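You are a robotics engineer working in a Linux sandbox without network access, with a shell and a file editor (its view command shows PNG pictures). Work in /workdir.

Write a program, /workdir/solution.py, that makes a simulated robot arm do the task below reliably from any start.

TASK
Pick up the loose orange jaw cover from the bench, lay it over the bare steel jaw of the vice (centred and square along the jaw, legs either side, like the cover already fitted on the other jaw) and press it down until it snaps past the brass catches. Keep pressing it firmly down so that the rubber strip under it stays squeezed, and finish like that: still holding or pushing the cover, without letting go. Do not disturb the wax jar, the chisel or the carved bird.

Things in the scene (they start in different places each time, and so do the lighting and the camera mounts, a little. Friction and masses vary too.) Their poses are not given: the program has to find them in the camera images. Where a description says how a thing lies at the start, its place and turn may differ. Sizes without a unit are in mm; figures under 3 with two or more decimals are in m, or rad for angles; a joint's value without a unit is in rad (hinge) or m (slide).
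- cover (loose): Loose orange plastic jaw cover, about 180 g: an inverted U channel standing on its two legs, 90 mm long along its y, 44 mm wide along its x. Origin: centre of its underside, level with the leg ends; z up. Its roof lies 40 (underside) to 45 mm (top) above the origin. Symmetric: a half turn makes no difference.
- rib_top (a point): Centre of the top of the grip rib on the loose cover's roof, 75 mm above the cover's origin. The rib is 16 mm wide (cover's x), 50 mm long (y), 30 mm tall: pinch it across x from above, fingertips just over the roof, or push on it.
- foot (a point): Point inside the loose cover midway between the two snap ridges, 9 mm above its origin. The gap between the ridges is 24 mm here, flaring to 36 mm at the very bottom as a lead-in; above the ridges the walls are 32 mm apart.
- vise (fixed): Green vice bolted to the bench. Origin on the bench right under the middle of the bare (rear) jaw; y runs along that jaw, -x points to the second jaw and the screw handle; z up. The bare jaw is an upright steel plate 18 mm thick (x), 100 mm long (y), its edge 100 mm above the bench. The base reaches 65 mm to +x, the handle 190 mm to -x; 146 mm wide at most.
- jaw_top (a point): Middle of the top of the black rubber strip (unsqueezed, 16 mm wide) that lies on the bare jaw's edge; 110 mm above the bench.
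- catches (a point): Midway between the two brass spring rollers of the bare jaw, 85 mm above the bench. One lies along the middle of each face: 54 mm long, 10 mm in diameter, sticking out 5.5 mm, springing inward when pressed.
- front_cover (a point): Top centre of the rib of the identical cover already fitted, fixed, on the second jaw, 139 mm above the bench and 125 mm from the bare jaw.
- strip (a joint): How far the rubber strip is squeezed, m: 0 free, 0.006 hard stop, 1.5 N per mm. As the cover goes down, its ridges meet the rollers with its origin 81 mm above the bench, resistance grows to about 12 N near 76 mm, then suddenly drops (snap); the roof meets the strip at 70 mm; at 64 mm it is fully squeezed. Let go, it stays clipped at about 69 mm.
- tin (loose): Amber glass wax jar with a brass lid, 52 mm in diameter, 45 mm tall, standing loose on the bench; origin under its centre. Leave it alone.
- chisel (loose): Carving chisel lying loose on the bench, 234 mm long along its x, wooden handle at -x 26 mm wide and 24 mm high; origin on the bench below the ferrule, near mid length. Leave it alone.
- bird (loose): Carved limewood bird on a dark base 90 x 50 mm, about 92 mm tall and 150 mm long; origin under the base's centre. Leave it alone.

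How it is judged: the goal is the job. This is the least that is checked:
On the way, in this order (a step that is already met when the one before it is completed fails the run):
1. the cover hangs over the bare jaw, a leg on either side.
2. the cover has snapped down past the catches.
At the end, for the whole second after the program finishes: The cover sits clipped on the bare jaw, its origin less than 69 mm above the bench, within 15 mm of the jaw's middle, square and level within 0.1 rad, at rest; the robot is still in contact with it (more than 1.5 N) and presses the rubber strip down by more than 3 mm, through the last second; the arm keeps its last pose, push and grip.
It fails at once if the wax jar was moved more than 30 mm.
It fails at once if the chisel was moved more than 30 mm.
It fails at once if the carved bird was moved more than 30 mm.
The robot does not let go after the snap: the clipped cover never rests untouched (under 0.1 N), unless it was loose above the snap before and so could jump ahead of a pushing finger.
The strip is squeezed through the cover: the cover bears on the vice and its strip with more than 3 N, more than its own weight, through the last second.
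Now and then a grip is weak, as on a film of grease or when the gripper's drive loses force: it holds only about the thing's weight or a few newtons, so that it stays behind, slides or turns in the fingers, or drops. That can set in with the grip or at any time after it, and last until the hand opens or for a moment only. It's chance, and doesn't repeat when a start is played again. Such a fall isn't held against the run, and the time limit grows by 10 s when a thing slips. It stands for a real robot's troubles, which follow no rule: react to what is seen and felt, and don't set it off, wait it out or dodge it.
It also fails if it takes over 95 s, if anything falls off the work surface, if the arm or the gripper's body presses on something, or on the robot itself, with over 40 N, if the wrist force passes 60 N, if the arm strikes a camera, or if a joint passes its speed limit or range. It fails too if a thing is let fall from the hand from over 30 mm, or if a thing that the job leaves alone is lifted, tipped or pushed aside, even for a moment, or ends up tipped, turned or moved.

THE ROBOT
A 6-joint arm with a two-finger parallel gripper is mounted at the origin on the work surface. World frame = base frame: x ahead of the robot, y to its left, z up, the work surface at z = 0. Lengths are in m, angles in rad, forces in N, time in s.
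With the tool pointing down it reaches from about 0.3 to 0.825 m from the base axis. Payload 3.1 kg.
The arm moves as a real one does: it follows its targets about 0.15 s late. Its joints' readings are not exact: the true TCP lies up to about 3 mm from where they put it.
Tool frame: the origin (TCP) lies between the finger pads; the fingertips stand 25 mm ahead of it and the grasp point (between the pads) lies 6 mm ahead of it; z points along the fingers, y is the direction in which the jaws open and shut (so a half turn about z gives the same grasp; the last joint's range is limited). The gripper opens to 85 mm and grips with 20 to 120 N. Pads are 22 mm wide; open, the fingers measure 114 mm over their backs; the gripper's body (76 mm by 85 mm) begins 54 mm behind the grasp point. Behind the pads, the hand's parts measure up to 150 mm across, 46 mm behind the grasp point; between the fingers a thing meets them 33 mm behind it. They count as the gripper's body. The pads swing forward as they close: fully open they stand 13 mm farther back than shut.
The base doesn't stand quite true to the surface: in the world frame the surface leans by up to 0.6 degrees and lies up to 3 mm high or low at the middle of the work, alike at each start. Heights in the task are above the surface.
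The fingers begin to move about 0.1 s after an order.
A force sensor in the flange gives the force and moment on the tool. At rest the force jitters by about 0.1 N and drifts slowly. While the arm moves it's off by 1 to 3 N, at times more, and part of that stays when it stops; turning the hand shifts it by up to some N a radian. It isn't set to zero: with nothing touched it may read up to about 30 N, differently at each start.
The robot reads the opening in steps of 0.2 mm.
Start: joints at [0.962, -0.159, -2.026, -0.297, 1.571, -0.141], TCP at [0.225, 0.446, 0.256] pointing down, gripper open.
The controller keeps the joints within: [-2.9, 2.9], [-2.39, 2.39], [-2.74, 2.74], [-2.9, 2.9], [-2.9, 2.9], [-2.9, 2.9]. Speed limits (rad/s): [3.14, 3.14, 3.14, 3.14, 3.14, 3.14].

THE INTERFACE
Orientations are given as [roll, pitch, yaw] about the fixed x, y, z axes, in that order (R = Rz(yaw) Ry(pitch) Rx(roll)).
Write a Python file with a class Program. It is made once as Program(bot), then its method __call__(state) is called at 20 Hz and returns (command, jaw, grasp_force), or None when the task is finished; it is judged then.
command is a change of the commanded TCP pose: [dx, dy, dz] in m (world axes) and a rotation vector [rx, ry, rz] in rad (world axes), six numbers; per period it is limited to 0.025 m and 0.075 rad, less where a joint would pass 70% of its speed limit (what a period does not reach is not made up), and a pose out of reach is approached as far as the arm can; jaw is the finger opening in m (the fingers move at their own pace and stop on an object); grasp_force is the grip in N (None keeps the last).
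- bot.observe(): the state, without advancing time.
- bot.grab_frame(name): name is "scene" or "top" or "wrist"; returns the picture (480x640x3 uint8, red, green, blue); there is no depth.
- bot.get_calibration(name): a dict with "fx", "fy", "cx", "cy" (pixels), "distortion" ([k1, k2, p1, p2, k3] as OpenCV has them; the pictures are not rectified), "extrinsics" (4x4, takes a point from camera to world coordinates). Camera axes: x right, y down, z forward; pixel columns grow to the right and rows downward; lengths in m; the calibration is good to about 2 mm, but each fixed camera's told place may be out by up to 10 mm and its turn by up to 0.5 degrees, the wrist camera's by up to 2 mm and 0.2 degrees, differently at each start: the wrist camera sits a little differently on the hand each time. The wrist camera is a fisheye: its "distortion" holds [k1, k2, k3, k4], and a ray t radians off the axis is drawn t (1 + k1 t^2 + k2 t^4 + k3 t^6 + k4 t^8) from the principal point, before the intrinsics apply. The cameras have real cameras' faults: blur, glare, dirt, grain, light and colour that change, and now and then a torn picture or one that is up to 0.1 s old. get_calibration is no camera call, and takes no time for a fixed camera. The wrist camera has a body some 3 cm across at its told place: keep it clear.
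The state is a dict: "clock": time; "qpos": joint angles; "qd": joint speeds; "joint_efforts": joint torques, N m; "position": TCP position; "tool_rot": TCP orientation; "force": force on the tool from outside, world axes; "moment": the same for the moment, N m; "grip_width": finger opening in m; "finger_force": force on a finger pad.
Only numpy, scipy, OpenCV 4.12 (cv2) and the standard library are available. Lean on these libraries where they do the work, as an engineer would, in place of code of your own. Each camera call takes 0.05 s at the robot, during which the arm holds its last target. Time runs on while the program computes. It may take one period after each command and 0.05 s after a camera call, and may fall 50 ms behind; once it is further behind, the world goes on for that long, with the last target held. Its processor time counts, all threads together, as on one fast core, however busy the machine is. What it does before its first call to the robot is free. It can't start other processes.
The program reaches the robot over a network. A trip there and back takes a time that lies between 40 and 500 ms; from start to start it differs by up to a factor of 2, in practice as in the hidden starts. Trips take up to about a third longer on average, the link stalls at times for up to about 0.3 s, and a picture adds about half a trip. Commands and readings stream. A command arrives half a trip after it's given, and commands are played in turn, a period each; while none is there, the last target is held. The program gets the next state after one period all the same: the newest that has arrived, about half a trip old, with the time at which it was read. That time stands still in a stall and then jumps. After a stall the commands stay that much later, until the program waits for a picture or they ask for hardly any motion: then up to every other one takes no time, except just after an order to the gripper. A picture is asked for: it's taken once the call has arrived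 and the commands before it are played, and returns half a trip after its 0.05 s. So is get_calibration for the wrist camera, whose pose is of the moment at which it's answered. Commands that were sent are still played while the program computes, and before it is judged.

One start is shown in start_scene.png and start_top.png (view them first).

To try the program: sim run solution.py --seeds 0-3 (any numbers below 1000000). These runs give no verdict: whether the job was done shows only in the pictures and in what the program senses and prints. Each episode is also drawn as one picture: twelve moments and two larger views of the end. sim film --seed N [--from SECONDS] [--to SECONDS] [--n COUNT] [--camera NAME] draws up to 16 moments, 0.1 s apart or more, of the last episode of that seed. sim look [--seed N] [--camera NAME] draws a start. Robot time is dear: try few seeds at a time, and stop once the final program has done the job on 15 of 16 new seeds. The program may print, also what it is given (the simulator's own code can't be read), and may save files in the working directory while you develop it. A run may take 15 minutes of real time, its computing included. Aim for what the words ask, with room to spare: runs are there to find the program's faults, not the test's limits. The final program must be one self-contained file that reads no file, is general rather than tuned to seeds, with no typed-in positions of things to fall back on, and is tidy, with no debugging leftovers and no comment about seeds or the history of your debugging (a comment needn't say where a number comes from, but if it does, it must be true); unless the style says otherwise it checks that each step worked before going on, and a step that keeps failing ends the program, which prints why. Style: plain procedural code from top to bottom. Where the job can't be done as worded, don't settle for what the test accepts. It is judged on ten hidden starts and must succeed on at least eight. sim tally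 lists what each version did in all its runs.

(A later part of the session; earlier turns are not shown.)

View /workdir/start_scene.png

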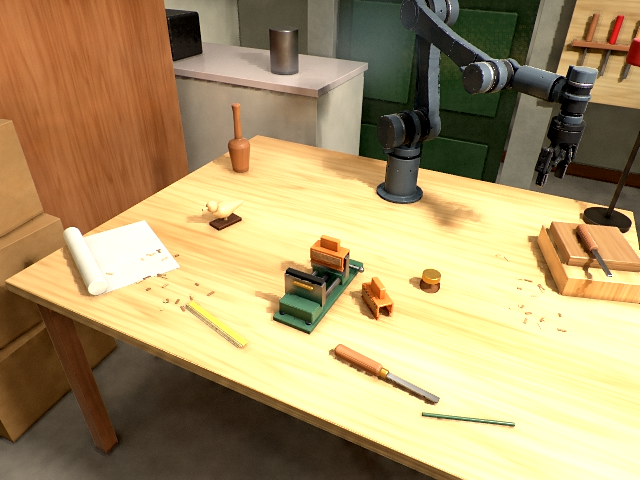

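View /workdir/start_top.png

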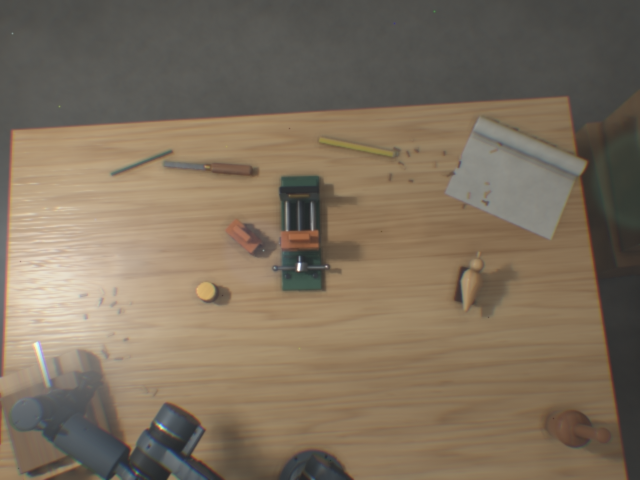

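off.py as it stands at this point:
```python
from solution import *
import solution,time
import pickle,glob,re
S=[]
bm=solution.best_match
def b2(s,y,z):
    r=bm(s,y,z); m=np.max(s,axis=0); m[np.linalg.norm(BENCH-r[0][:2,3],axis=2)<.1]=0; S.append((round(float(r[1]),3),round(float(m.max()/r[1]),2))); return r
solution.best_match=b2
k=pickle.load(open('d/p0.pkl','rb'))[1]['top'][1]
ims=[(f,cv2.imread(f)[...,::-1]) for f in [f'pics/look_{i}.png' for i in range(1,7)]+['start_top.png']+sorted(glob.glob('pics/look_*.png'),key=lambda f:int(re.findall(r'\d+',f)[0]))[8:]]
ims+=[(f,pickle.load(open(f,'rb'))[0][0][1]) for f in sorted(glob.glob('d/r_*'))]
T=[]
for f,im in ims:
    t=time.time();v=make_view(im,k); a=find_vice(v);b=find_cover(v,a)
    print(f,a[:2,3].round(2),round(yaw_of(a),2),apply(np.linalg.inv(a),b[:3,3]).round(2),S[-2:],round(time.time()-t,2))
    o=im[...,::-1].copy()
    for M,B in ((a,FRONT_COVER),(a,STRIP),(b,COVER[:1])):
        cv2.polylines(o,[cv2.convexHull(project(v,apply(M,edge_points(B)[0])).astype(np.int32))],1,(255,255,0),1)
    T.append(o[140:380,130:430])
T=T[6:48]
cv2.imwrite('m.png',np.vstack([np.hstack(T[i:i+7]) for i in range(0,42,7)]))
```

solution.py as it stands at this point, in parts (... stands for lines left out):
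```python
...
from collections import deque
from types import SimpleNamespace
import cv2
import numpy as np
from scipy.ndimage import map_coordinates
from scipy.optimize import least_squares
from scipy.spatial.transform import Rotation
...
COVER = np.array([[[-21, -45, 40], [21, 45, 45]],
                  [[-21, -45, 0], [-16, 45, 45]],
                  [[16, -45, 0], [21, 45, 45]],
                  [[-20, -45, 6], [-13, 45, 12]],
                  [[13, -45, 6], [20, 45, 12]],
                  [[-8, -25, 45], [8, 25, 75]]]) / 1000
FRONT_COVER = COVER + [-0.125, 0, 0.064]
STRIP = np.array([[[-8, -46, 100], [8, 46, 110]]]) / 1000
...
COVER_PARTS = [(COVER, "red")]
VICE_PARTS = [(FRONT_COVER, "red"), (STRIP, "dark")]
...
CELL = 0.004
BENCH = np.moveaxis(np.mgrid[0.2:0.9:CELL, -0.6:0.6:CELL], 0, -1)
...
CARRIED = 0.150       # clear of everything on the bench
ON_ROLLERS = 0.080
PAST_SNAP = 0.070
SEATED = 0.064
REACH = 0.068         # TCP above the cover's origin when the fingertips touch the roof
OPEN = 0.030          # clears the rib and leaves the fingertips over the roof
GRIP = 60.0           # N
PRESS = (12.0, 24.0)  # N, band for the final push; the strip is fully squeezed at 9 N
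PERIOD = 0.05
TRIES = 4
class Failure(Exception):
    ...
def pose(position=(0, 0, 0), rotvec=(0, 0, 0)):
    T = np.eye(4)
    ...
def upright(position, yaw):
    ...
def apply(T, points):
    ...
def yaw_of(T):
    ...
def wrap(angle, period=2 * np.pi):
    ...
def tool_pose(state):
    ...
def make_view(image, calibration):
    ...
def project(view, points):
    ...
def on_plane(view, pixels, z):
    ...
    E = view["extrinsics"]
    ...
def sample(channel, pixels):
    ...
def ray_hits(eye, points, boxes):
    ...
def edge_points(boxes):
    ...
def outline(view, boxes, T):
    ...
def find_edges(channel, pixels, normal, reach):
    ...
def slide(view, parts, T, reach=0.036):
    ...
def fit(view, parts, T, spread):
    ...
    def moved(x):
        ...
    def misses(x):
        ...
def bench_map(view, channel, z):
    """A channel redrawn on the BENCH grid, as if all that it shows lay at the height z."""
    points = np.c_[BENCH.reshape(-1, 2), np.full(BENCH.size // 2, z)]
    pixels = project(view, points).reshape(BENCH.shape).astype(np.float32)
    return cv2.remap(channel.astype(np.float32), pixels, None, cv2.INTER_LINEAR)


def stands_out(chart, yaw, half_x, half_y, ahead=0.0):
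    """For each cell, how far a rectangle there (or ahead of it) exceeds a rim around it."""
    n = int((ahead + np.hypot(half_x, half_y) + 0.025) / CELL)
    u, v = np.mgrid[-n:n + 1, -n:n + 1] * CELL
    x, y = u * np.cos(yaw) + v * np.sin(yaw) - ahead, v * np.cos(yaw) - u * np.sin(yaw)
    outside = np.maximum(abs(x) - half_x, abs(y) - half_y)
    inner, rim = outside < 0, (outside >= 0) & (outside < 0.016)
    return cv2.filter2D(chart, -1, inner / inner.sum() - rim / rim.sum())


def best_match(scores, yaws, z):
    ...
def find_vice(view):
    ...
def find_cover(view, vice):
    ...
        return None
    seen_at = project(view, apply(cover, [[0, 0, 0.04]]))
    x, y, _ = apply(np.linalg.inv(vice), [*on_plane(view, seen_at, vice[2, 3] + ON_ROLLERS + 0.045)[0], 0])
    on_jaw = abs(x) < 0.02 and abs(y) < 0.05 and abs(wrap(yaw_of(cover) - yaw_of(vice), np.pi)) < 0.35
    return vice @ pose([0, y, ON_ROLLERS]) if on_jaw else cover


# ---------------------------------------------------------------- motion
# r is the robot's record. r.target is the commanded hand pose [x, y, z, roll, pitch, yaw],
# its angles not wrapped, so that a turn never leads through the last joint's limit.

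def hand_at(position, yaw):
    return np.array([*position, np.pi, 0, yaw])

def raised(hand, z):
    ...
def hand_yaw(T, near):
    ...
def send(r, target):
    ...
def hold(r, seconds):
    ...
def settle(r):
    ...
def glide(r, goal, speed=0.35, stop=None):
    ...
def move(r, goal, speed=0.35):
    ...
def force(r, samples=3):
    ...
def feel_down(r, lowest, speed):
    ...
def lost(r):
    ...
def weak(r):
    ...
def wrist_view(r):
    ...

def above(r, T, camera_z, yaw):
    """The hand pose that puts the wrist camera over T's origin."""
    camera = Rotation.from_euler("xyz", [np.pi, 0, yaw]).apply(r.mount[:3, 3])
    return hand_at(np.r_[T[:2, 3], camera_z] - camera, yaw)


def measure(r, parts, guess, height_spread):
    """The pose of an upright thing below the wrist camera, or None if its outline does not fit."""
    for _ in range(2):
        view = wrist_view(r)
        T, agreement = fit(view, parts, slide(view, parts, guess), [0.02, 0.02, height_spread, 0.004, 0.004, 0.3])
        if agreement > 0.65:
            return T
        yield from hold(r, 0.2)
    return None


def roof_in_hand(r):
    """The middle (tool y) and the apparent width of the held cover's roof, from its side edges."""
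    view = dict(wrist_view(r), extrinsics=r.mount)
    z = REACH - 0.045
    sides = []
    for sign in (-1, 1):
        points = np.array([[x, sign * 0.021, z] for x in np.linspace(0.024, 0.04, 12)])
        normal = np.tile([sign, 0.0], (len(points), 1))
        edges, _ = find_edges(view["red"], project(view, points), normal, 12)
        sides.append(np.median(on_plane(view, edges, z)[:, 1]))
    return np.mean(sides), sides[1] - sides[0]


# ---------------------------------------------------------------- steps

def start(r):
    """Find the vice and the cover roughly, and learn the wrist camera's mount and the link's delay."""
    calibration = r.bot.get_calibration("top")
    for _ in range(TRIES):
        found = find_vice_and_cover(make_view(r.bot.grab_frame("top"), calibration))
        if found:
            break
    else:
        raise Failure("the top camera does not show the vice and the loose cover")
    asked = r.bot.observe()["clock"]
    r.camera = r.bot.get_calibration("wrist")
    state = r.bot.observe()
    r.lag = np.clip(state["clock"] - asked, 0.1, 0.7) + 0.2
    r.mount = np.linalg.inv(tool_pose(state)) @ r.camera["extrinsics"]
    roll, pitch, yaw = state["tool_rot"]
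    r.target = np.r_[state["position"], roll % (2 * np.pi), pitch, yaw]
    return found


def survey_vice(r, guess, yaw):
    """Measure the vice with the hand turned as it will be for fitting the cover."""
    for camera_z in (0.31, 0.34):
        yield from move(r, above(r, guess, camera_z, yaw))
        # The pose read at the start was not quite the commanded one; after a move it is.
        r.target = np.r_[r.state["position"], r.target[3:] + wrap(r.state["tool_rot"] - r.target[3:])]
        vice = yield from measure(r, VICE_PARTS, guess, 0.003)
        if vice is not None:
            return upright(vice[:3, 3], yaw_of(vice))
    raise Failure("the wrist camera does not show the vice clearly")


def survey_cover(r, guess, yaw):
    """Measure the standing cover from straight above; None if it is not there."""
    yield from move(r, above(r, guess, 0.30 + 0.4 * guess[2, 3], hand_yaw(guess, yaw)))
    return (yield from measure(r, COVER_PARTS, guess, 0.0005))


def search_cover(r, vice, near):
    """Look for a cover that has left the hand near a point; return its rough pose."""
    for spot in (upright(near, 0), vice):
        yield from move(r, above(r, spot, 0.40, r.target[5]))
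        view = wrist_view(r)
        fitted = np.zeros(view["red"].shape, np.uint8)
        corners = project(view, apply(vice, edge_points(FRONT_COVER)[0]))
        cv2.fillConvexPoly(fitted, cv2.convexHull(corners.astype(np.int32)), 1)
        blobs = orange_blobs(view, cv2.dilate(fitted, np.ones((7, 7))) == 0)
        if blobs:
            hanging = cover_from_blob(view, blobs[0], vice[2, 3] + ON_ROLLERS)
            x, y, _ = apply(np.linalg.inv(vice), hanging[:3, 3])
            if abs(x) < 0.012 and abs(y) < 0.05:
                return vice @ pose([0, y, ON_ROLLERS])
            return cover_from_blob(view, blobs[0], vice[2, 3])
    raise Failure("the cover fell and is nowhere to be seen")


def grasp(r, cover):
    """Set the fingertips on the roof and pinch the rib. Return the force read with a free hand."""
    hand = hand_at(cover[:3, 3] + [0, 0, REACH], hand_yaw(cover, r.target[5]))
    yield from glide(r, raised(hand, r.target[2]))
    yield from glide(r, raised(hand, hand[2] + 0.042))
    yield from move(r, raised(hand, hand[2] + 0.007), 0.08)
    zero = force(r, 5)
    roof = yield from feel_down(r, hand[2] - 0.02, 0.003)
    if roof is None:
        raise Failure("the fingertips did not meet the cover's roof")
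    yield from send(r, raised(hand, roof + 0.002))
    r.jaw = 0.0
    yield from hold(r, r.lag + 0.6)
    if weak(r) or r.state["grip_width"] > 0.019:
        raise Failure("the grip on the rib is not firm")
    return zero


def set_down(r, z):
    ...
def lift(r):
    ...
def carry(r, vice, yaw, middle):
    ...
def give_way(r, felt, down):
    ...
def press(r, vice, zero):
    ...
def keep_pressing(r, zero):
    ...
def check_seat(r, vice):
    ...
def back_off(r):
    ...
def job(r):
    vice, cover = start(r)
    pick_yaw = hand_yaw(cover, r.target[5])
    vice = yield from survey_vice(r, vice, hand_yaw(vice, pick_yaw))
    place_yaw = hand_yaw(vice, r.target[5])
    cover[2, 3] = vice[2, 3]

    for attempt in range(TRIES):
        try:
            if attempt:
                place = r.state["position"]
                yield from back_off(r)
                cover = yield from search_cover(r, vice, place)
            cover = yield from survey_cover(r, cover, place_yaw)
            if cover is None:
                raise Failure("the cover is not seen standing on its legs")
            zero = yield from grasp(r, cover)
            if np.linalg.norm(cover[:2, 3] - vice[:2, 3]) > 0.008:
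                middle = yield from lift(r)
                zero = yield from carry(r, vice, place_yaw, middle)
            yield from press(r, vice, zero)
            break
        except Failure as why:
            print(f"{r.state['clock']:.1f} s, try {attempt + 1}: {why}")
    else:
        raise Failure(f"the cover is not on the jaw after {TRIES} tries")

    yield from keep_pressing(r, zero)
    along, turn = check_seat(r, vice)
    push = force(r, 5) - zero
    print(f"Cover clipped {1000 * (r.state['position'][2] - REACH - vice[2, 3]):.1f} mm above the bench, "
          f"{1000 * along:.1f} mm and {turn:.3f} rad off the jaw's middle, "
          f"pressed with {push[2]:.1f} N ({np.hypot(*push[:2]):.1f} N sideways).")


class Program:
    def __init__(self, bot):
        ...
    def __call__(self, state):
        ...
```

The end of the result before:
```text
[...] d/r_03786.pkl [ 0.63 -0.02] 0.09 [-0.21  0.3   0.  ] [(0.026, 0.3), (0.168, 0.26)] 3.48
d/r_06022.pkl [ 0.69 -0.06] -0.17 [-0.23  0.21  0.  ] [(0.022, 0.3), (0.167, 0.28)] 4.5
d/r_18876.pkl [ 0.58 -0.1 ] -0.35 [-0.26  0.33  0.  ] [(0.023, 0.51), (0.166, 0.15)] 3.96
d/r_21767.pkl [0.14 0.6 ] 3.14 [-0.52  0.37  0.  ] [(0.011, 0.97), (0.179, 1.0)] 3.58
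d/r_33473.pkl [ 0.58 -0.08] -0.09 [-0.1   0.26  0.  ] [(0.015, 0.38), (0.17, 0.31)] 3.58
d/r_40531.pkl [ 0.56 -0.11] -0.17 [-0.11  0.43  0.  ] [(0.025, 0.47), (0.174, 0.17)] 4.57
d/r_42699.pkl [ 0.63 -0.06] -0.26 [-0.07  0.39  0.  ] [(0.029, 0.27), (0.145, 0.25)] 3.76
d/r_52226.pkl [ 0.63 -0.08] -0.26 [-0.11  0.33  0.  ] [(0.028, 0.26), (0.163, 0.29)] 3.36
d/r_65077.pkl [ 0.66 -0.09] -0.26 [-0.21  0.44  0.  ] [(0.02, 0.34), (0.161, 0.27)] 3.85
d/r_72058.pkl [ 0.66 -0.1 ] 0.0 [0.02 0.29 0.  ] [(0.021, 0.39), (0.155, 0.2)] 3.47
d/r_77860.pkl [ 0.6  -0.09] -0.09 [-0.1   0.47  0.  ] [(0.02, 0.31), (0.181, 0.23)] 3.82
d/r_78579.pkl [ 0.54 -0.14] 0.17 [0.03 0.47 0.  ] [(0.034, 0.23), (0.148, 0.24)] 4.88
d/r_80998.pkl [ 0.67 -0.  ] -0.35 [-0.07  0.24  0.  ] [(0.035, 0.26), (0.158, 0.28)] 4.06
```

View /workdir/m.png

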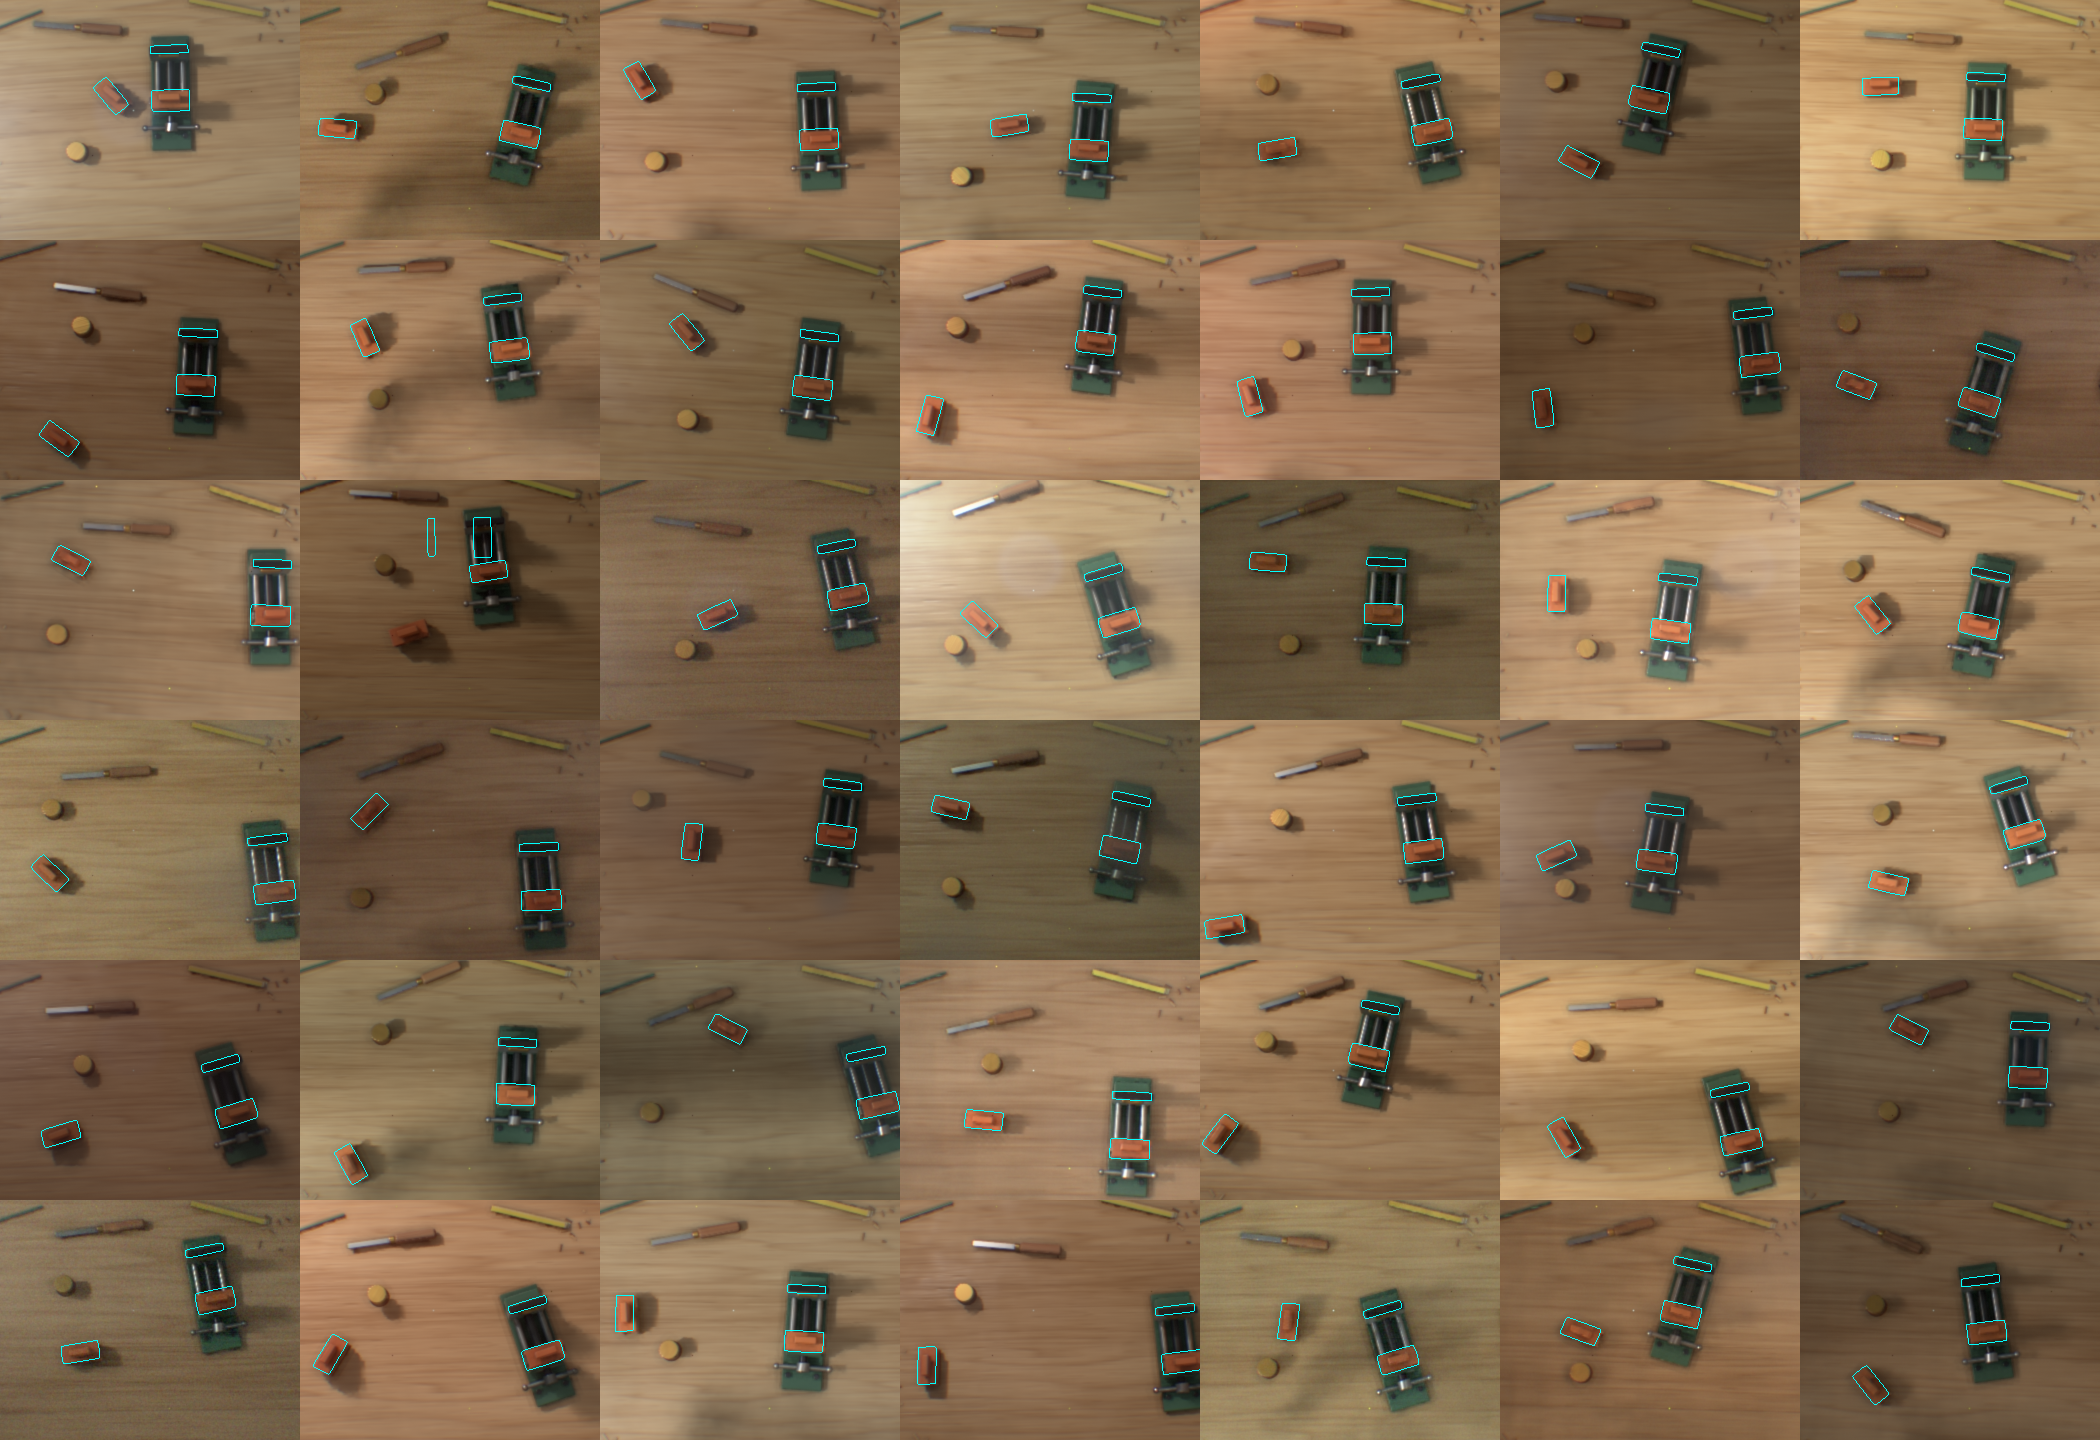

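```bash
cd /workdir; python3 - <<'E'
s=open('solution.py').read()
a=s.index("def stands_out"); b=s.index("# ---------------------------------------------------------------- motion")
s=s[:a]+'''def rectangle(yaw, half_x, half_y, ahead=0.0):
    """A kernel that tells how far a rectangle at a cell (or ahead of it) exceeds a rim around it."""
    n = int((ahead + np.hypot(half_x, half_y) + 0.025) / CELL)
    u, v = np.mgrid[-n:n + 1, -n:n + 1] * CELL
    x, y = u * np.cos(yaw) + v * np.sin(yaw) - ahead, v * np.cos(yaw) - u * np.sin(yaw)
    outside = np.maximum(abs(x) - half_x, abs(y) - half_y)
    inner, rim = outside < 0, (outside >= 0) & (outside < 0.016)
    return (inner / inner.sum() - rim / rim.sum()).astype(np.float32)


def orange(view):
    return np.clip(view["red"], 0, 0.3) * np.minimum(-view["dark"], 1)


def cover_spots(chart):
    """The places on an orange map that look most like a cover, best first: (score, x and y, yaw)."""
    yaws = np.radians(np.arange(0, 180, 7.5))
    scores = np.array([cv2.filter2D(chart, -1, rectangle(yaw, 0.023, 0.046)) for yaw in yaws])
    spots = []
    for _ in range(3):
        k, i, j = np.unravel_index(scores.argmax(), scores.shape)
        spots.append((scores[k, i, j], BENCH[i, j], yaws[k]))
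        scores[:, np.linalg.norm(BENCH - BENCH[i, j], axis=2) < 0.07] = 0
    return spots


def find_vice(view):
    """Rough pose of the vice: a long, dark green base with a cover across it near one end."""
    base = bench_map(view, np.clip(-4 * view["red"], 0, 1) + np.clip(1 + view["dark"], 0, 1), 0.02)
    matches = []
    for score, place, across in cover_spots(bench_map(view, orange(view), 0.105)):
        row, column = (place - BENCH[0, 0]) / CELL
        for yaw in across + np.add.outer([0, np.pi], np.linspace(-0.3, 0.3, 25)).ravel():
            kernel = rectangle(yaw, 0.128, 0.052, 0.062)
            contrast = (kernel * cv2.getRectSubPix(base, kernel.shape, (column, row))).sum()
            matches.append((score * contrast, place, yaw))
    _, place, yaw = max(matches, key=lambda match: match[0])
    return upright([*place, 0], yaw) @ pose([0.125, 0, 0])


def find_cover(view, vice):
    """Rough pose of the loose cover, on the bench or on the bare jaw; None if nothing is like it."""
    channel = orange(view)
    fitted = project(view, apply(vice, edge_points(FRONT_COVER)[0]))
    cv2.fillConvexPoly(channel, cv2.convexHull(fitted.astype(np.int32)), 0)
    bench = vice[2, 3]
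    score, place, yaw = cover_spots(bench_map(view, channel, bench + 0.04))[0]
    if score < 0.04:
        return None
    hanging = on_plane(view, project(view, [[*place, bench + 0.04]]), bench + ON_ROLLERS + 0.045)[0]
    x, y, _ = apply(np.linalg.inv(vice), [*hanging, 0])
    if abs(x) < 0.02 and abs(y) < 0.05 and abs(wrap(yaw - yaw_of(vice), np.pi)) < 0.35:
        return vice @ pose([0, y, ON_ROLLERS])
    return upright([*place, bench], yaw)


'''+s[b:]
open('solution.py','w').write(s)
o=open('off.py').read()
a=o.index("bm=solution");b=o.index("k=pickle")
o=o[:a]+'''cs=solution.cover_spots
def c2(c):
    r=cs(c); S.append([round(float(x[0]),2) for x in r]); return r
solution.cover_spots=c2
def mx(m,key):
    r=max(m,key=key); S.append((round(float(r[0]),3),round(float(max(x[0] for x in m if np.any(x[1]!=r[1]) or abs(wrap(x[2]-r[2]))>1)/r[0]),2))); return r
solution.max=mx
'''+o[b:]
open('off.py','w').write(o.replace("S[-2:]","S[-3:]"))
E
python3 off.py
```

View /workdir/m.png

```text
pics/look_1.png [0.53 0.1 ] 0.29 [0.16 0.09 0.  ] [[0.18, 0.17, 0.06], (0.1, 0.79), [0.18, 0.06, 0.03]] 1.7
pics/look_2.png [ 0.69 -0.06] -0.21 [-0.24  0.2   0.  ] [[0.2, 0.16, 0.05], (0.135, 0.59), [0.16, 0.05, 0.03]] 1.05
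pics/look_3.png [ 0.65 -0.1 ] -0.03 [0.01 0.29 0.  ] [[0.21, 0.15, 0.03], (0.131, 0.63), [0.15, 0.03, 0.03]] 1.04
pics/look_4.png [ 0.67 -0.  ] -0.39 [-0.08  0.24  0.  ] [[0.21, 0.17, 0.04], (0.137, 0.59), [0.17, 0.05, 0.03]] 1.18
pics/look_5.png [ 0.58 -0.08] -0.08 [-0.1   0.27  0.  ] [[0.18, 0.17, 0.05], (0.104, 0.65), [0.17, 0.05, 0.04]] 1.03
pics/look_6.png [ 0.6  -0.09] -0.11 [-0.11  0.47  0.  ] [[0.19, 0.17, 0.04], (0.114, 0.58), [0.18, 0.04, 0.04]] 1.03
start_top.png [0.71 0.  ] -0.03 [-0.1   0.15  0.  ] [[0.17, 0.12, 0.04], (0.103, 0.6), [0.13, 0.04, 0.02]] 1.02
pics/look_9.png [ 0.62 -0.15] -0.29 [-0.21  0.44  0.  ] [[0.23, 0.21, 0.06], (0.133, 0.59), [0.21, 0.05, 0.03]] 1.14
pics/look_10.png [ 0.6  -0.11] 0.02 [0.07 0.44 0.  ] [[0.21, 0.18, 0.05], (0.116, 0.62), [0.19, 0.05, 0.04]] 1.02
pics/look_11.png [ 0.59 -0.05] -0.16 [-0.08  0.2   0.  ] [[0.19, 0.19, 0.05], (0.124, 0.57), [0.2, 0.05, 0.02]] 1.05
pics/look_12.png [ 0.62 -0.12] 0.21 [-0.06  0.38  0.  ] [[0.19, 0.15, 0.06], (0.098, 0.71), [0.15, 0.06, 0.04]] 1.03
pics/look_13.png [0.7  0.02] -0.29 [-0.31  0.13  0.  ] [[0.21, 0.18, 0.08], (0.108, 0.72), [0.18, 0.08, 0.05]] 1.02
pics/look_14.png [ 0.63 -0.03] -0.05 [-0.01  0.27  0.  ] [[0.2, 0.17, 0.03], (0.133, 0.57), [0.17, 0.03, 0.03]] 1.02
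pics/look_15.png [ 0.6  -0.06] -0.08 [-0.26  0.33  0.  ] [[0.17, 0.17, 0.05], (0.115, 0.62), [0.17, 0.05, 0.03]] 1.0
pics/look_16.png [ 0.68 -0.08] 0.11 [-0.03  0.36  0.  ] [[0.21, 0.19, 0.06], (0.138, 0.57), [0.19, 0.06, 0.04]] 1.0
pics/look_17.png [ 0.58 -0.11] -0.18 [-0.02  0.33  0.  ] [[0.19, 0.17, 0.05], (0.095, 0.7), [0.18, 0.05, 0.04]] 0.99
pics/look_18.png [ 0.7  -0.08] -0.13 [-0.33  0.39  0.  ] [[0.16, 0.15, 0.05], (0.084, 0.62), [0.17, 0.06, 0.05]] 1.0
pics/look_19.png [0.7 0. ] -0.05 [-0.25  0.29  0.  ] [[0.21, 0.15, 0.05], (0.109, 0.67), [0.15, 0.05, 0.05]] 1.02
pics/look_20.png [ 0.64 -0.2 ] 0.07 [-0.16  0.54  0.  ] [[0.21, 0.16, 0.05], (0.134, 0.65), [0.16, 0.05, 0.03]] 1.01
pics/look_21.png [ 0.55 -0.05] -0.32 [-0.16  0.31  0.  ] [[0.21, 0.18, 0.04], (0.129, 0.58), [0.18, 0.04, 0.03]] 1.02
pics/look_22.png [ 0.61 -0.24] -0.03 [0.03 0.5  0.  ] [[0.23, 0.18, 0.05], (0.123, 0.73), [0.18, 0.05, 0.03]] 1.02
pics/look_23.png [ 0.72 -0.03] 0.08 [-0.24  0.22  0.  ] [[0.17, 0.16, 0.06], (0.083, 0.83), [0.15, 0.06, 0.05]] 1.03
pics/look_24.png [ 0.66 -0.16] 0.21 [-0.08  0.32  0.  ] [[0.22, 0.2, 0.05], (0.1, 0.67), [0.2, 0.05, 0.03]] 1.03
pics/look_25.png [ 0.59 -0.08] 0.26 [-0.01  0.32  0.  ] [[0.2, 0.18, 0.03], (0.107, 0.69), [0.19, 0.03, 0.03]] 1.02
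pics/look_26.png [ 0.62 -0.03] -0.08 [0.  0.3 0. ] [[0.23, 0.2, 0.05], (0.136, 0.61), [0.2, 0.05, 0.03]] 1.08
pics/look_27.png [ 0.58 -0.01] -0.18 [-0.07  0.3   0.  ] [[0.22, 0.2, 0.06], (0.117, 0.6), [0.2, 0.05, 0.04]] 1.26
pics/look_28.png [ 0.59 -0.04] -0.26 [-0.15  0.27  0.  ] [[0.21, 0.18, 0.06], (0.121, 0.6), [0.19, 0.06, 0.04]] 1.42
pics/look_29.png [ 0.52 -0.23] 0.1 [0.   0.54 0.  ] [[0.15, 0.13, 0.04], (0.053, 0.65), [0.16, 0.04, 0.03]] 1.39
pics/look_30.png [ 0.51 -0.16] 0.05 [0.14 0.41 0.  ] [[0.21, 0.15, 0.05], (0.136, 0.64), [0.15, 0.05, 0.02]] 1.68
pics/look_31.png [ 0.66 -0.17] -0.18 [-0.18  0.35  0.  ] [[0.18, 0.18, 0.03], (0.122, 0.58), [0.18, 0.03, 0.03]] 1.63
pics/look_32.png [ 0.63 -0.15] -0.24 [-0.1   0.44  0.  ] [[0.18, 0.08, 0.05], (0.028, 0.88), [0.18, 0.05, 0.04]] 1.7
pics/look_33.png [ 0.63 -0.11] 0.11 [-0.23  0.5   0.  ] [[0.18, 0.16, 0.04], (0.112, 0.66), [0.16, 0.04, 0.04]] 1.12
pics/look_34.png [0.61 0.02] -0.21 [-0.15  0.25  0.  ] [[0.19, 0.13, 0.03], (0.102, 0.64), [0.13, 0.03, 0.02]] 1.09
pics/look_35.png [ 0.66 -0.1 ] 0.26 [-0.13  0.35  0.  ] [[0.23, 0.19, 0.07], (0.122, 0.59), [0.2, 0.07, 0.04]] 1.07
pics/look_36.png [ 0.57 -0.12] 0.24 [-0.05  0.42  0.  ] [[0.15, 0.14, 0.05], (0.086, 0.7), [0.13, 0.05, 0.03]] 1.04
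pics/look_37.png [ 0.62 -0.11] -0.08 [-0.3  0.4  0. ] [[0.24, 0.18, 0.06], (0.125, 0.58), [0.19, 0.06, 0.04]] 1.24
pics/look_38.png [ 0.59 -0.23] 0.21 [0.16 0.31 0.  ] [[0.22, 0.15, 0.06], (0.114, 0.66), [0.16, 0.06, 0.06]] 1.07
pics/look_39.png [ 0.49 -0.14] -0.08 [-0.06  0.36  0.  ] [[0.22, 0.2, 0.05], (0.126, 0.54), [0.21, 0.05, 0.03]] 1.04
pics/look_40.png [ 0.71 -0.02] -0.26 [-0.38  0.31  0.  ] [[0.19, 0.13, 0.04], (0.121, 0.6), [0.14, 0.04, 0.03]] 1.34
pics/look_41.png [ 0.5  -0.13] 0.24 [0.01 0.41 0.  ] [[0.17, 0.15, 0.07], (0.1, 0.64), [0.15, 0.08, 0.05]] 1.58
pics/look_42.png [ 0.66 -0.14] -0.08 [-0.01  0.3   0.  ] [[0.21, 0.18, 0.06], (0.136, 0.59), [0.18, 0.06, 0.04]] 1.63
pics/look_43.png [ 0.7  -0.08] 0.16 [-0.18  0.35  0.  ] [[0.18, 0.18, 0.06], (0.113, 0.63), [0.18, 0.06, 0.04]] 1.62
pics/look_44.png [ 0.56 -0.13] 0.29 [0.05 0.49 0.  ] [[0.16, 0.14, 0.06], (0.11, 0.61), [0.14, 0.05, 0.04]] 1.63
pics/look_45.png [ 0.6  -0.09] -0.11 [-0.08  0.45  0.  ] [[0.22, 0.19, 0.07], (0.118, 0.63), [0.18, 0.07, 0.04]] 1.15
pics/look_46.png [ 0.54 -0.25] 0.05 [-0.07  0.62  0.  ] [[0.17, 0.15, 0.05], (0.113, 0.64), [0.16, 0.05, 0.03]] 1.42
pics/look_47.png [ 0.56 -0.03] 0.24 [0.05 0.23 0.  ] [[0.18, 0.18, 0.06], (0.124, 0.55), [0.18, 0.06, 0.04]] 1.56
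pics/look_48.png [ 0.67 -0.06] -0.32 [-0.23  0.23  0.  ] [[0.21, 0.18, 0.05], (0.145, 0.57), [0.18, 0.05, 0.03]] 1.33
d/r_03786.pkl [ 0.63 -0.02] 0.13 [-0.2  0.3  0. ] [[0.21, 0.17, 0.05], (0.135, 0.53), [0.17, 0.04, 0.03]] 1.35
d/r_06022.pkl [ 0.69 -0.06] -0.21 [-0.24  0.2   0.  ] [[0.2, 0.16, 0.05], (0.134, 0.59), [0.17, 0.05, 0.03]] 1.69
d/r_18876.pkl [ 0.58 -0.1 ] -0.37 [-0.27  0.33  0.  ] [[0.21, 0.16, 0.03], (0.115, 0.6), [0.17, 0.02, 0.02]] 1.13
d/r_21767.pkl [0.53 0.1 ] 0.29 [0.16 0.09 0.  ] [[0.18, 0.17, 0.06], (0.1, 0.79), [0.18, 0.06, 0.03]] 1.04
d/r_33473.pkl [ 0.58 -0.08] -0.08 [-0.1   0.27  0.  ] [[0.18, 0.17, 0.05], (0.104, 0.65), [0.17, 0.05, 0.04]] 1.09
d/r_40531.pkl [ 0.55 -0.11] -0.18 [-0.11  0.43  0.  ] [[0.18, 0.17, 0.04], (0.109, 0.61), [0.17, 0.03, 0.03]] 1.04
d/r_42699.pkl [ 0.63 -0.06] -0.29 [-0.08  0.39  0.  ] [[0.2, 0.14, 0.04], (0.141, 0.56), [0.14, 0.04, 0.03]] 1.04
d/r_52226.pkl [ 0.63 -0.08] -0.26 [-0.11  0.33  0.  ] [[0.2, 0.16, 0.05], (0.138, 0.56), [0.16, 0.05, 0.03]] 1.05
d/r_65077.pkl [ 0.66 -0.09] -0.21 [-0.18  0.45  0.  ] [[0.2, 0.16, 0.04], (0.115, 0.6), [0.16, 0.04, 0.03]] 1.03
d/r_72058.pkl [ 0.65 -0.1 ] -0.03 [0.01 0.29 0.  ] [[0.21, 0.15, 0.03], (0.131, 0.63), [0.15, 0.03, 0.03]] 1.04
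d/r_77860.pkl [ 0.6  -0.09] -0.11 [-0.11  0.47  0.  ] [[0.19, 0.17, 0.04], (0.115, 0.6), [0.18, 0.04, 0.04]] 1.06
d/r_78579.pkl [ 0.54 -0.14] 0.18 [0.03 0.47 0.  ] [[0.18, 0.14, 0.03], (0.123, 0.61), [0.15, 0.04, 0.03]] 1.41
d/r_80998.pkl [ 0.67 -0.  ] -0.39 [-0.08  0.24  0.  ] [[0.21, 0.16, 0.04], (0.135, 0.57), [0.16, 0.04, 0.03]] 1.58
```

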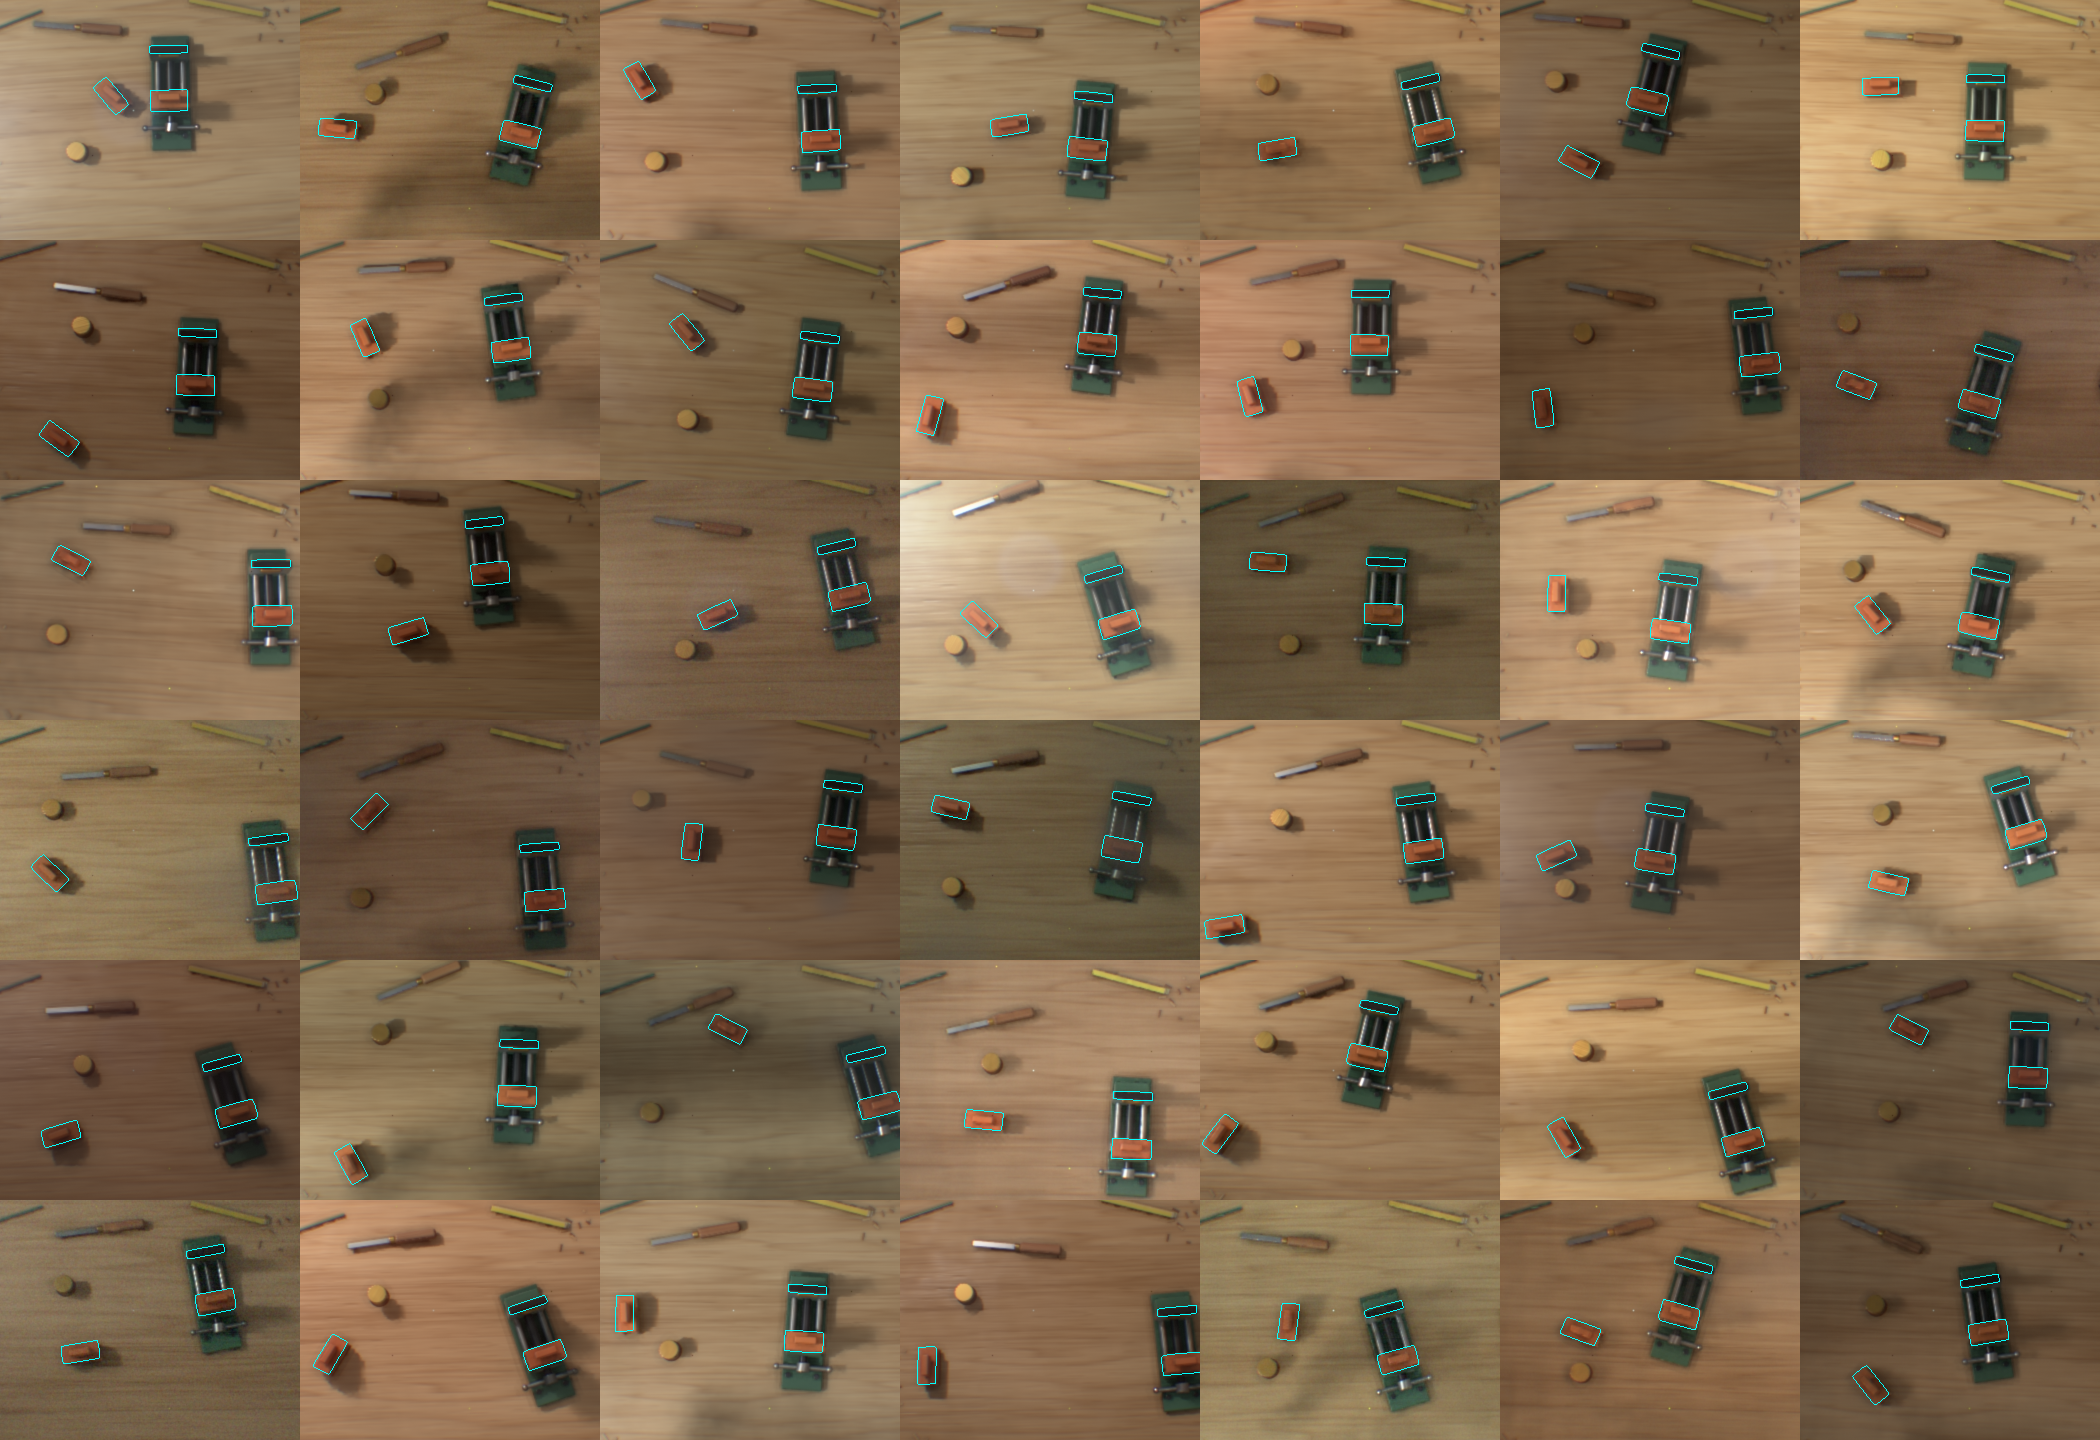

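```bash
cd /workdir; python3 - <<'E'
s=open('solution.py').read()
a=s.index("def start(r)"); b=s.index("def grasp(r")
s=s[:a]+'''def start(r):
    """Find the vice and the cover roughly, and learn the wrist camera's mount and the link's delay."""
    calibration = r.bot.get_calibration("top")
    image = r.bot.grab_frame("top")
    asked = r.bot.observe()["clock"]
    r.camera = r.bot.get_calibration("wrist")
    state = r.bot.observe()
    r.lag = np.clip(state["clock"] - asked, 0.1, 0.7) + 0.2
    r.mount = np.linalg.inv(tool_pose(state)) @ r.camera["extrinsics"]
    roll, pitch, yaw = state["tool_rot"]
    r.target = np.r_[state["position"], roll % (2 * np.pi), pitch, yaw]
    for _ in range(TRIES):
        view = make_view(image, calibration)
        vice = find_vice(view)
        cover = find_cover(view, vice)
        if cover is not None:
            return vice, cover
        image = r.bot.grab_frame("top")
    raise Failure("the top camera does not show the loose cover")


def survey_vice(r, guess, yaw):
    """Measure the vice with the hand turned as it will be for fitting the cover."""
    for _ in range(TRIES):
        yield from move(r, above(r, guess, 0.31, hand_yaw(guess, yaw)))
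        # The pose read at the start was not quite the commanded one; after a move it is.
        r.target = np.r_[r.state["position"], r.target[3:] + wrap(r.state["tool_rot"] - r.target[3:])]
        vice = measure(wrist_view(r), VICE_PARTS, guess, 0.003)
        if vice is not None:
            return upright(vice[:3, 3], yaw_of(vice))
        yield from move(r, raised(r.target, 0.33))
        guess = find_vice(wrist_view(r))
    raise Failure("the wrist camera does not show the vice clearly")


def search_cover(r, vice, near):
    """Look for a cover that has left the hand near a point; return its rough pose."""
    for spot in (upright(near, 0), vice):
        yield from move(r, above(r, spot, 0.40, r.target[5]))
        cover = find_cover(wrist_view(r), vice)
        if cover is not None:
            return cover
    raise Failure("the cover is nowhere to be seen")


def survey_cover(r, vice, guess, yaw):
    """Measure the standing cover from straight above."""
    for _ in range(2):
        yield from move(r, above(r, guess, 0.30 + 0.4 * guess[2, 3], hand_yaw(guess, yaw)))
        view = wrist_view(r)
        cover = measure(view, COVER_PARTS, guess, 0.0005)
        if cover is not None:
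            return cover
        guess = find_cover(view, vice)
        if guess is None:
            break
    raise Failure("the cover is not seen standing on its legs")


'''+s[b:]
a=s.index("def measure(r,"); b=s.index("def roof_in_hand")
s=s[:a]+'''def measure(view, parts, guess, height_spread):
    """The pose of an upright thing below the wrist camera, or None if its outline does not fit."""
    T, agreement = fit(view, parts, slide(view, parts, guess), [0.02, 0.02, height_spread, 0.004, 0.004, 0.3])
    return T if agreement > 0.7 else None


'''+s[b:]
s=s.replace('''    pick_yaw = hand_yaw(cover, r.target[5])
    vice = yield from survey_vice(r, vice, hand_yaw(vice, pick_yaw))
''','''    vice = yield from survey_vice(r, vice, hand_yaw(cover, r.target[5]))
''')
s=s.replace('''            cover = yield from survey_cover(r, cover, place_yaw)
            if cover is None:
                raise Failure("the cover is not seen standing on its legs")
''','''            cover = yield from survey_cover(r, vice, cover, place_yaw)
''')
open('solution.py','w').write(s)
E
cat > drop.py <<'E'
_glide=glide
def glide(r,goal,speed=0.35,stop=None):
    if stop is not lost or speed!=0.22 or hasattr(r,'done'): return (yield from _glide(r,goal,speed,stop))
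    r.done=1; a=r.target.copy(); ph=PH[int(abs(r.mount[0,3]*0+r.f0)*1e4)%100000]; n=0
    g=_glide(r,goal,speed,stop)
    while True:
        if np.linalg.norm(r.target[:2]-a[:2])>=ph*np.linalg.norm(goal[:2]-a[:2]): n+=1
        if n==1: print('drop',r.state['clock'],ph)
        r.jaw=0.02 if 0<n<7 else 0.0
        try: yield next(g)
        except StopIteration as e:
            if n<7:
                if ph>.99: yield from hold(r,1)
                r.jaw=.02; yield from hold(r,.3); r.jaw=0.; yield from hold(r,.3)
            return e.value
_job=job
def job(r):
    r.f0=r.state['force'][0]; yield from _job(r)
PH={42699:.3,78579:.55,52226:.85,18876:1.1}
E
cat solution.py wrap.py drop.py > dev.py; sim run dev.py --seeds 7,9,10,11 || sim run dev.py --seeds 9-11
```

```text
seed 7: ran (59.58 s, 2.19 s of it while the program computed)
  peaks (forces smoothed over 0.04 s; joint_speed as a share of its limit): {'wrist_N': 12.91, 'joint_speed': 0.31}
  printed:
     fit 2 [ 0.6335 -0.0443  0.0007] d [-0.0008  0.0021  0.0007] [-0.0001  0.0008  0.0141] q 0.95
     fit 1 [0.6157 0.3481 0.0007] d [ 0.0003 -0.0006 -0.    ] [ 0.0001  0.     -0.0338] q 0.95
    21.2 s, try 1: the cover slipped while it was lifted
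     fit 1 [0.6164 0.3505 0.0007] d [-0.0014 -0.0008 -0.    ] [ 0.      0.     -0.0257] q 0.97
    drop 40.7833 0.3
    41.7 s, try 2: the cover fell while it was carried
     fit 1 [0.5421 0.1813 0.0007] d [0.0001 0.0016 0.    ] [-0.      0.     -0.0044] q 0.43
     fit 1 [0.5422 0.1812 0.0007] d [0.0001 0.0014 0.    ] [-0.      0.     -0.0052] q 0.44
    49.0 s, try 3: the cover is not seen standing on its legs
     fit 1 [0.5422 0.1812 0.0007] d [0.0001 0.0014 0.    ] [-0.     0.    -0.006] q 0.44
     fit 1 [0.5422 0.1812 0.0007] d [0.0001 0.0014 0.    ] [-0.      0.     -0.0058] q 0.45
    57.2 s, try 4: the cover is not seen standing on its legs
    Stopped: the cover is not on the jaw after 4 tries
    log 42699
seed 9: ran (50.56 s, 2.87 s of it while the program computed)
  peaks (forces smoothed over 0.04 s; joint_speed as a share of its limit): {'wrist_N': 11.59, 'joint_speed': 0.54}
  printed:
     fit 2 [ 0.5526 -0.1576 -0.0004] d [-0.0003 -0.     -0.0004] [-0.0006  0.0002 -0.0121] q 0.93
     fit 1 [ 0.5001  0.3066 -0.0004] d [-0.0001 -0.0006 -0.    ] [-0.0001  0.0001  0.0327] q 0.97
    drop 21.9833 0.55
    22.9 s, try 1: the cover fell while it was carried
     fit 1 [ 0.6515  0.0575 -0.0004] d [ 0.0014 -0.0021 -0.    ] [ 0.     -0.0001 -0.0289] q 0.56
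     fit 1 [ 0.6486  0.0583 -0.0003] d [-0.0018 -0.0003  0.    ] [ 0.     -0.     -0.0315] q 0.47
    31.6 s, try 2: the cover is not seen standing on its legs
     fit 1 [ 0.6488  0.0577 -0.0003] d [-0.0004  0.0001  0.    ] [-0.     -0.0001 -0.0298] q 0.56
     fit 1 [ 0.6518  0.0577 -0.0004] d [ 0.0009 -0.0005 -0.    ] [ 0.     0.    -0.031] q 0.45
    39.9 s, try 3: the cover is not seen standing on its legs
     fit 1 [ 0.6488  0.0577 -0.0003] d [-0.0004  0.      0.    ] [-0.     -0.0001 -0.0298] q 0.56
     fit 1 [ 0.6518  0.0577 -0.0004] d [ 0.0009 -0.0005 -0.    ] [ 0.      0.     -0.0313] q 0.45
    48.3 s, try 4: the cover is not seen standing on its legs
    Stopped: the cover is not on the jaw after 4 tries
    log 78579
seed 10: ran (79.1 s, 1.75 s of it while the program computed)
  peaks (forces smoothed over 0.04 s; joint_speed as a share of its limit): {'wrist_N': 13.39, 'joint_speed': 0.58}
  printed:
     fit 2 [ 0.6164 -0.0965 -0.0005] d [-0.001   0.0006 -0.0005] [-0.0004  0.0001 -0.0034] q 0.97
     fit 1 [ 0.5696  0.2438 -0.0005] d [-0.    -0.002 -0.   ] [0.0001 0.     0.0466] q 0.97
    drop 23.275 0.85
    24.7 s, try 1: the cover fell while it was carried
     fit 1 [ 0.5524  0.0892 -0.0005] d [ 0.0014 -0.0019 -0.    ] [-0.      0.      0.0297] q 0.20
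     fit 1 [ 0.5674  0.1033 -0.0005] d [ 0.0014 -0.0007 -0.    ] [-0.0001  0.0008 -0.0497] q 0.88
    45.1 s, try 2: the grip on the rib is not firm
     fit 1 [ 0.5913  0.1027 -0.0005] d [ 0.0023 -0.0013 -0.    ] [-0.0003  0.0005 -0.0577] q 0.87
    61.1 s, try 3: the grip on the rib is not firm
     fit 1 [ 0.616   0.103  -0.0005] d [ 0.003 -0.001 -0.   ] [-0.0001  0.0003 -0.0518] q 0.88
    77.3 s, try 4: the grip on the rib is not firm
    Stopped: the cover is not on the jaw after 4 tries
    log 52226
seed 11: ran (70.51 s, 1.13 s of it while the program computed)
  peaks (forces smoothed over 0.04 s; joint_speed as a share of its limit): {'wrist_N': 21.49, 'joint_speed': 0.28}
  printed:
     fit 2 [ 0.5917 -0.0996 -0.0008] d [ 0.0008  0.0031 -0.0008] [-0.0004 -0.001   0.0258] q 0.94
     fit 1 [ 0.4262  0.2919 -0.0009] d [ 0.0007  0.0004 -0.    ] [ 0.     -0.0001  0.0223] q 1.00
    18.7 s, try 1: the grip on the rib is not firm
     fit 1 [ 0.4279  0.292  -0.0009] d [ 0.0001  0.     -0.    ] [-0.     0.     0.014] q 0.95
    44.6 s, try 2: the cover fell while it was carried
     fit 1 [ 0.6033 -0.0986  0.0792] d [-0.0012 -0.0018  0.    ] [0.     0.0002 0.0008] q 0.95
    56.2 s, try 3: the grip on the rib is not firm
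     fit 1 [ 0.6016 -0.0995  0.0791] d [ 0.0004 -0.0021 -0.    ] [-0.      0.0002  0.0004] q 0.75
    68.7 s, try 4: the grip on the rib is not firm
    Stopped: the cover is not on the jaw after 4 tries
    log 18876
seed 7 drawn, picture: /workdir/pics/film_22_7.png
seed 9 drawn, picture: /workdir/pics/film_22_9.png
seed 10 drawn, picture: /workdir/pics/film_22_10.png
seed 11 drawn, picture: /workdir/pics/film_22_11.png
4 run
```

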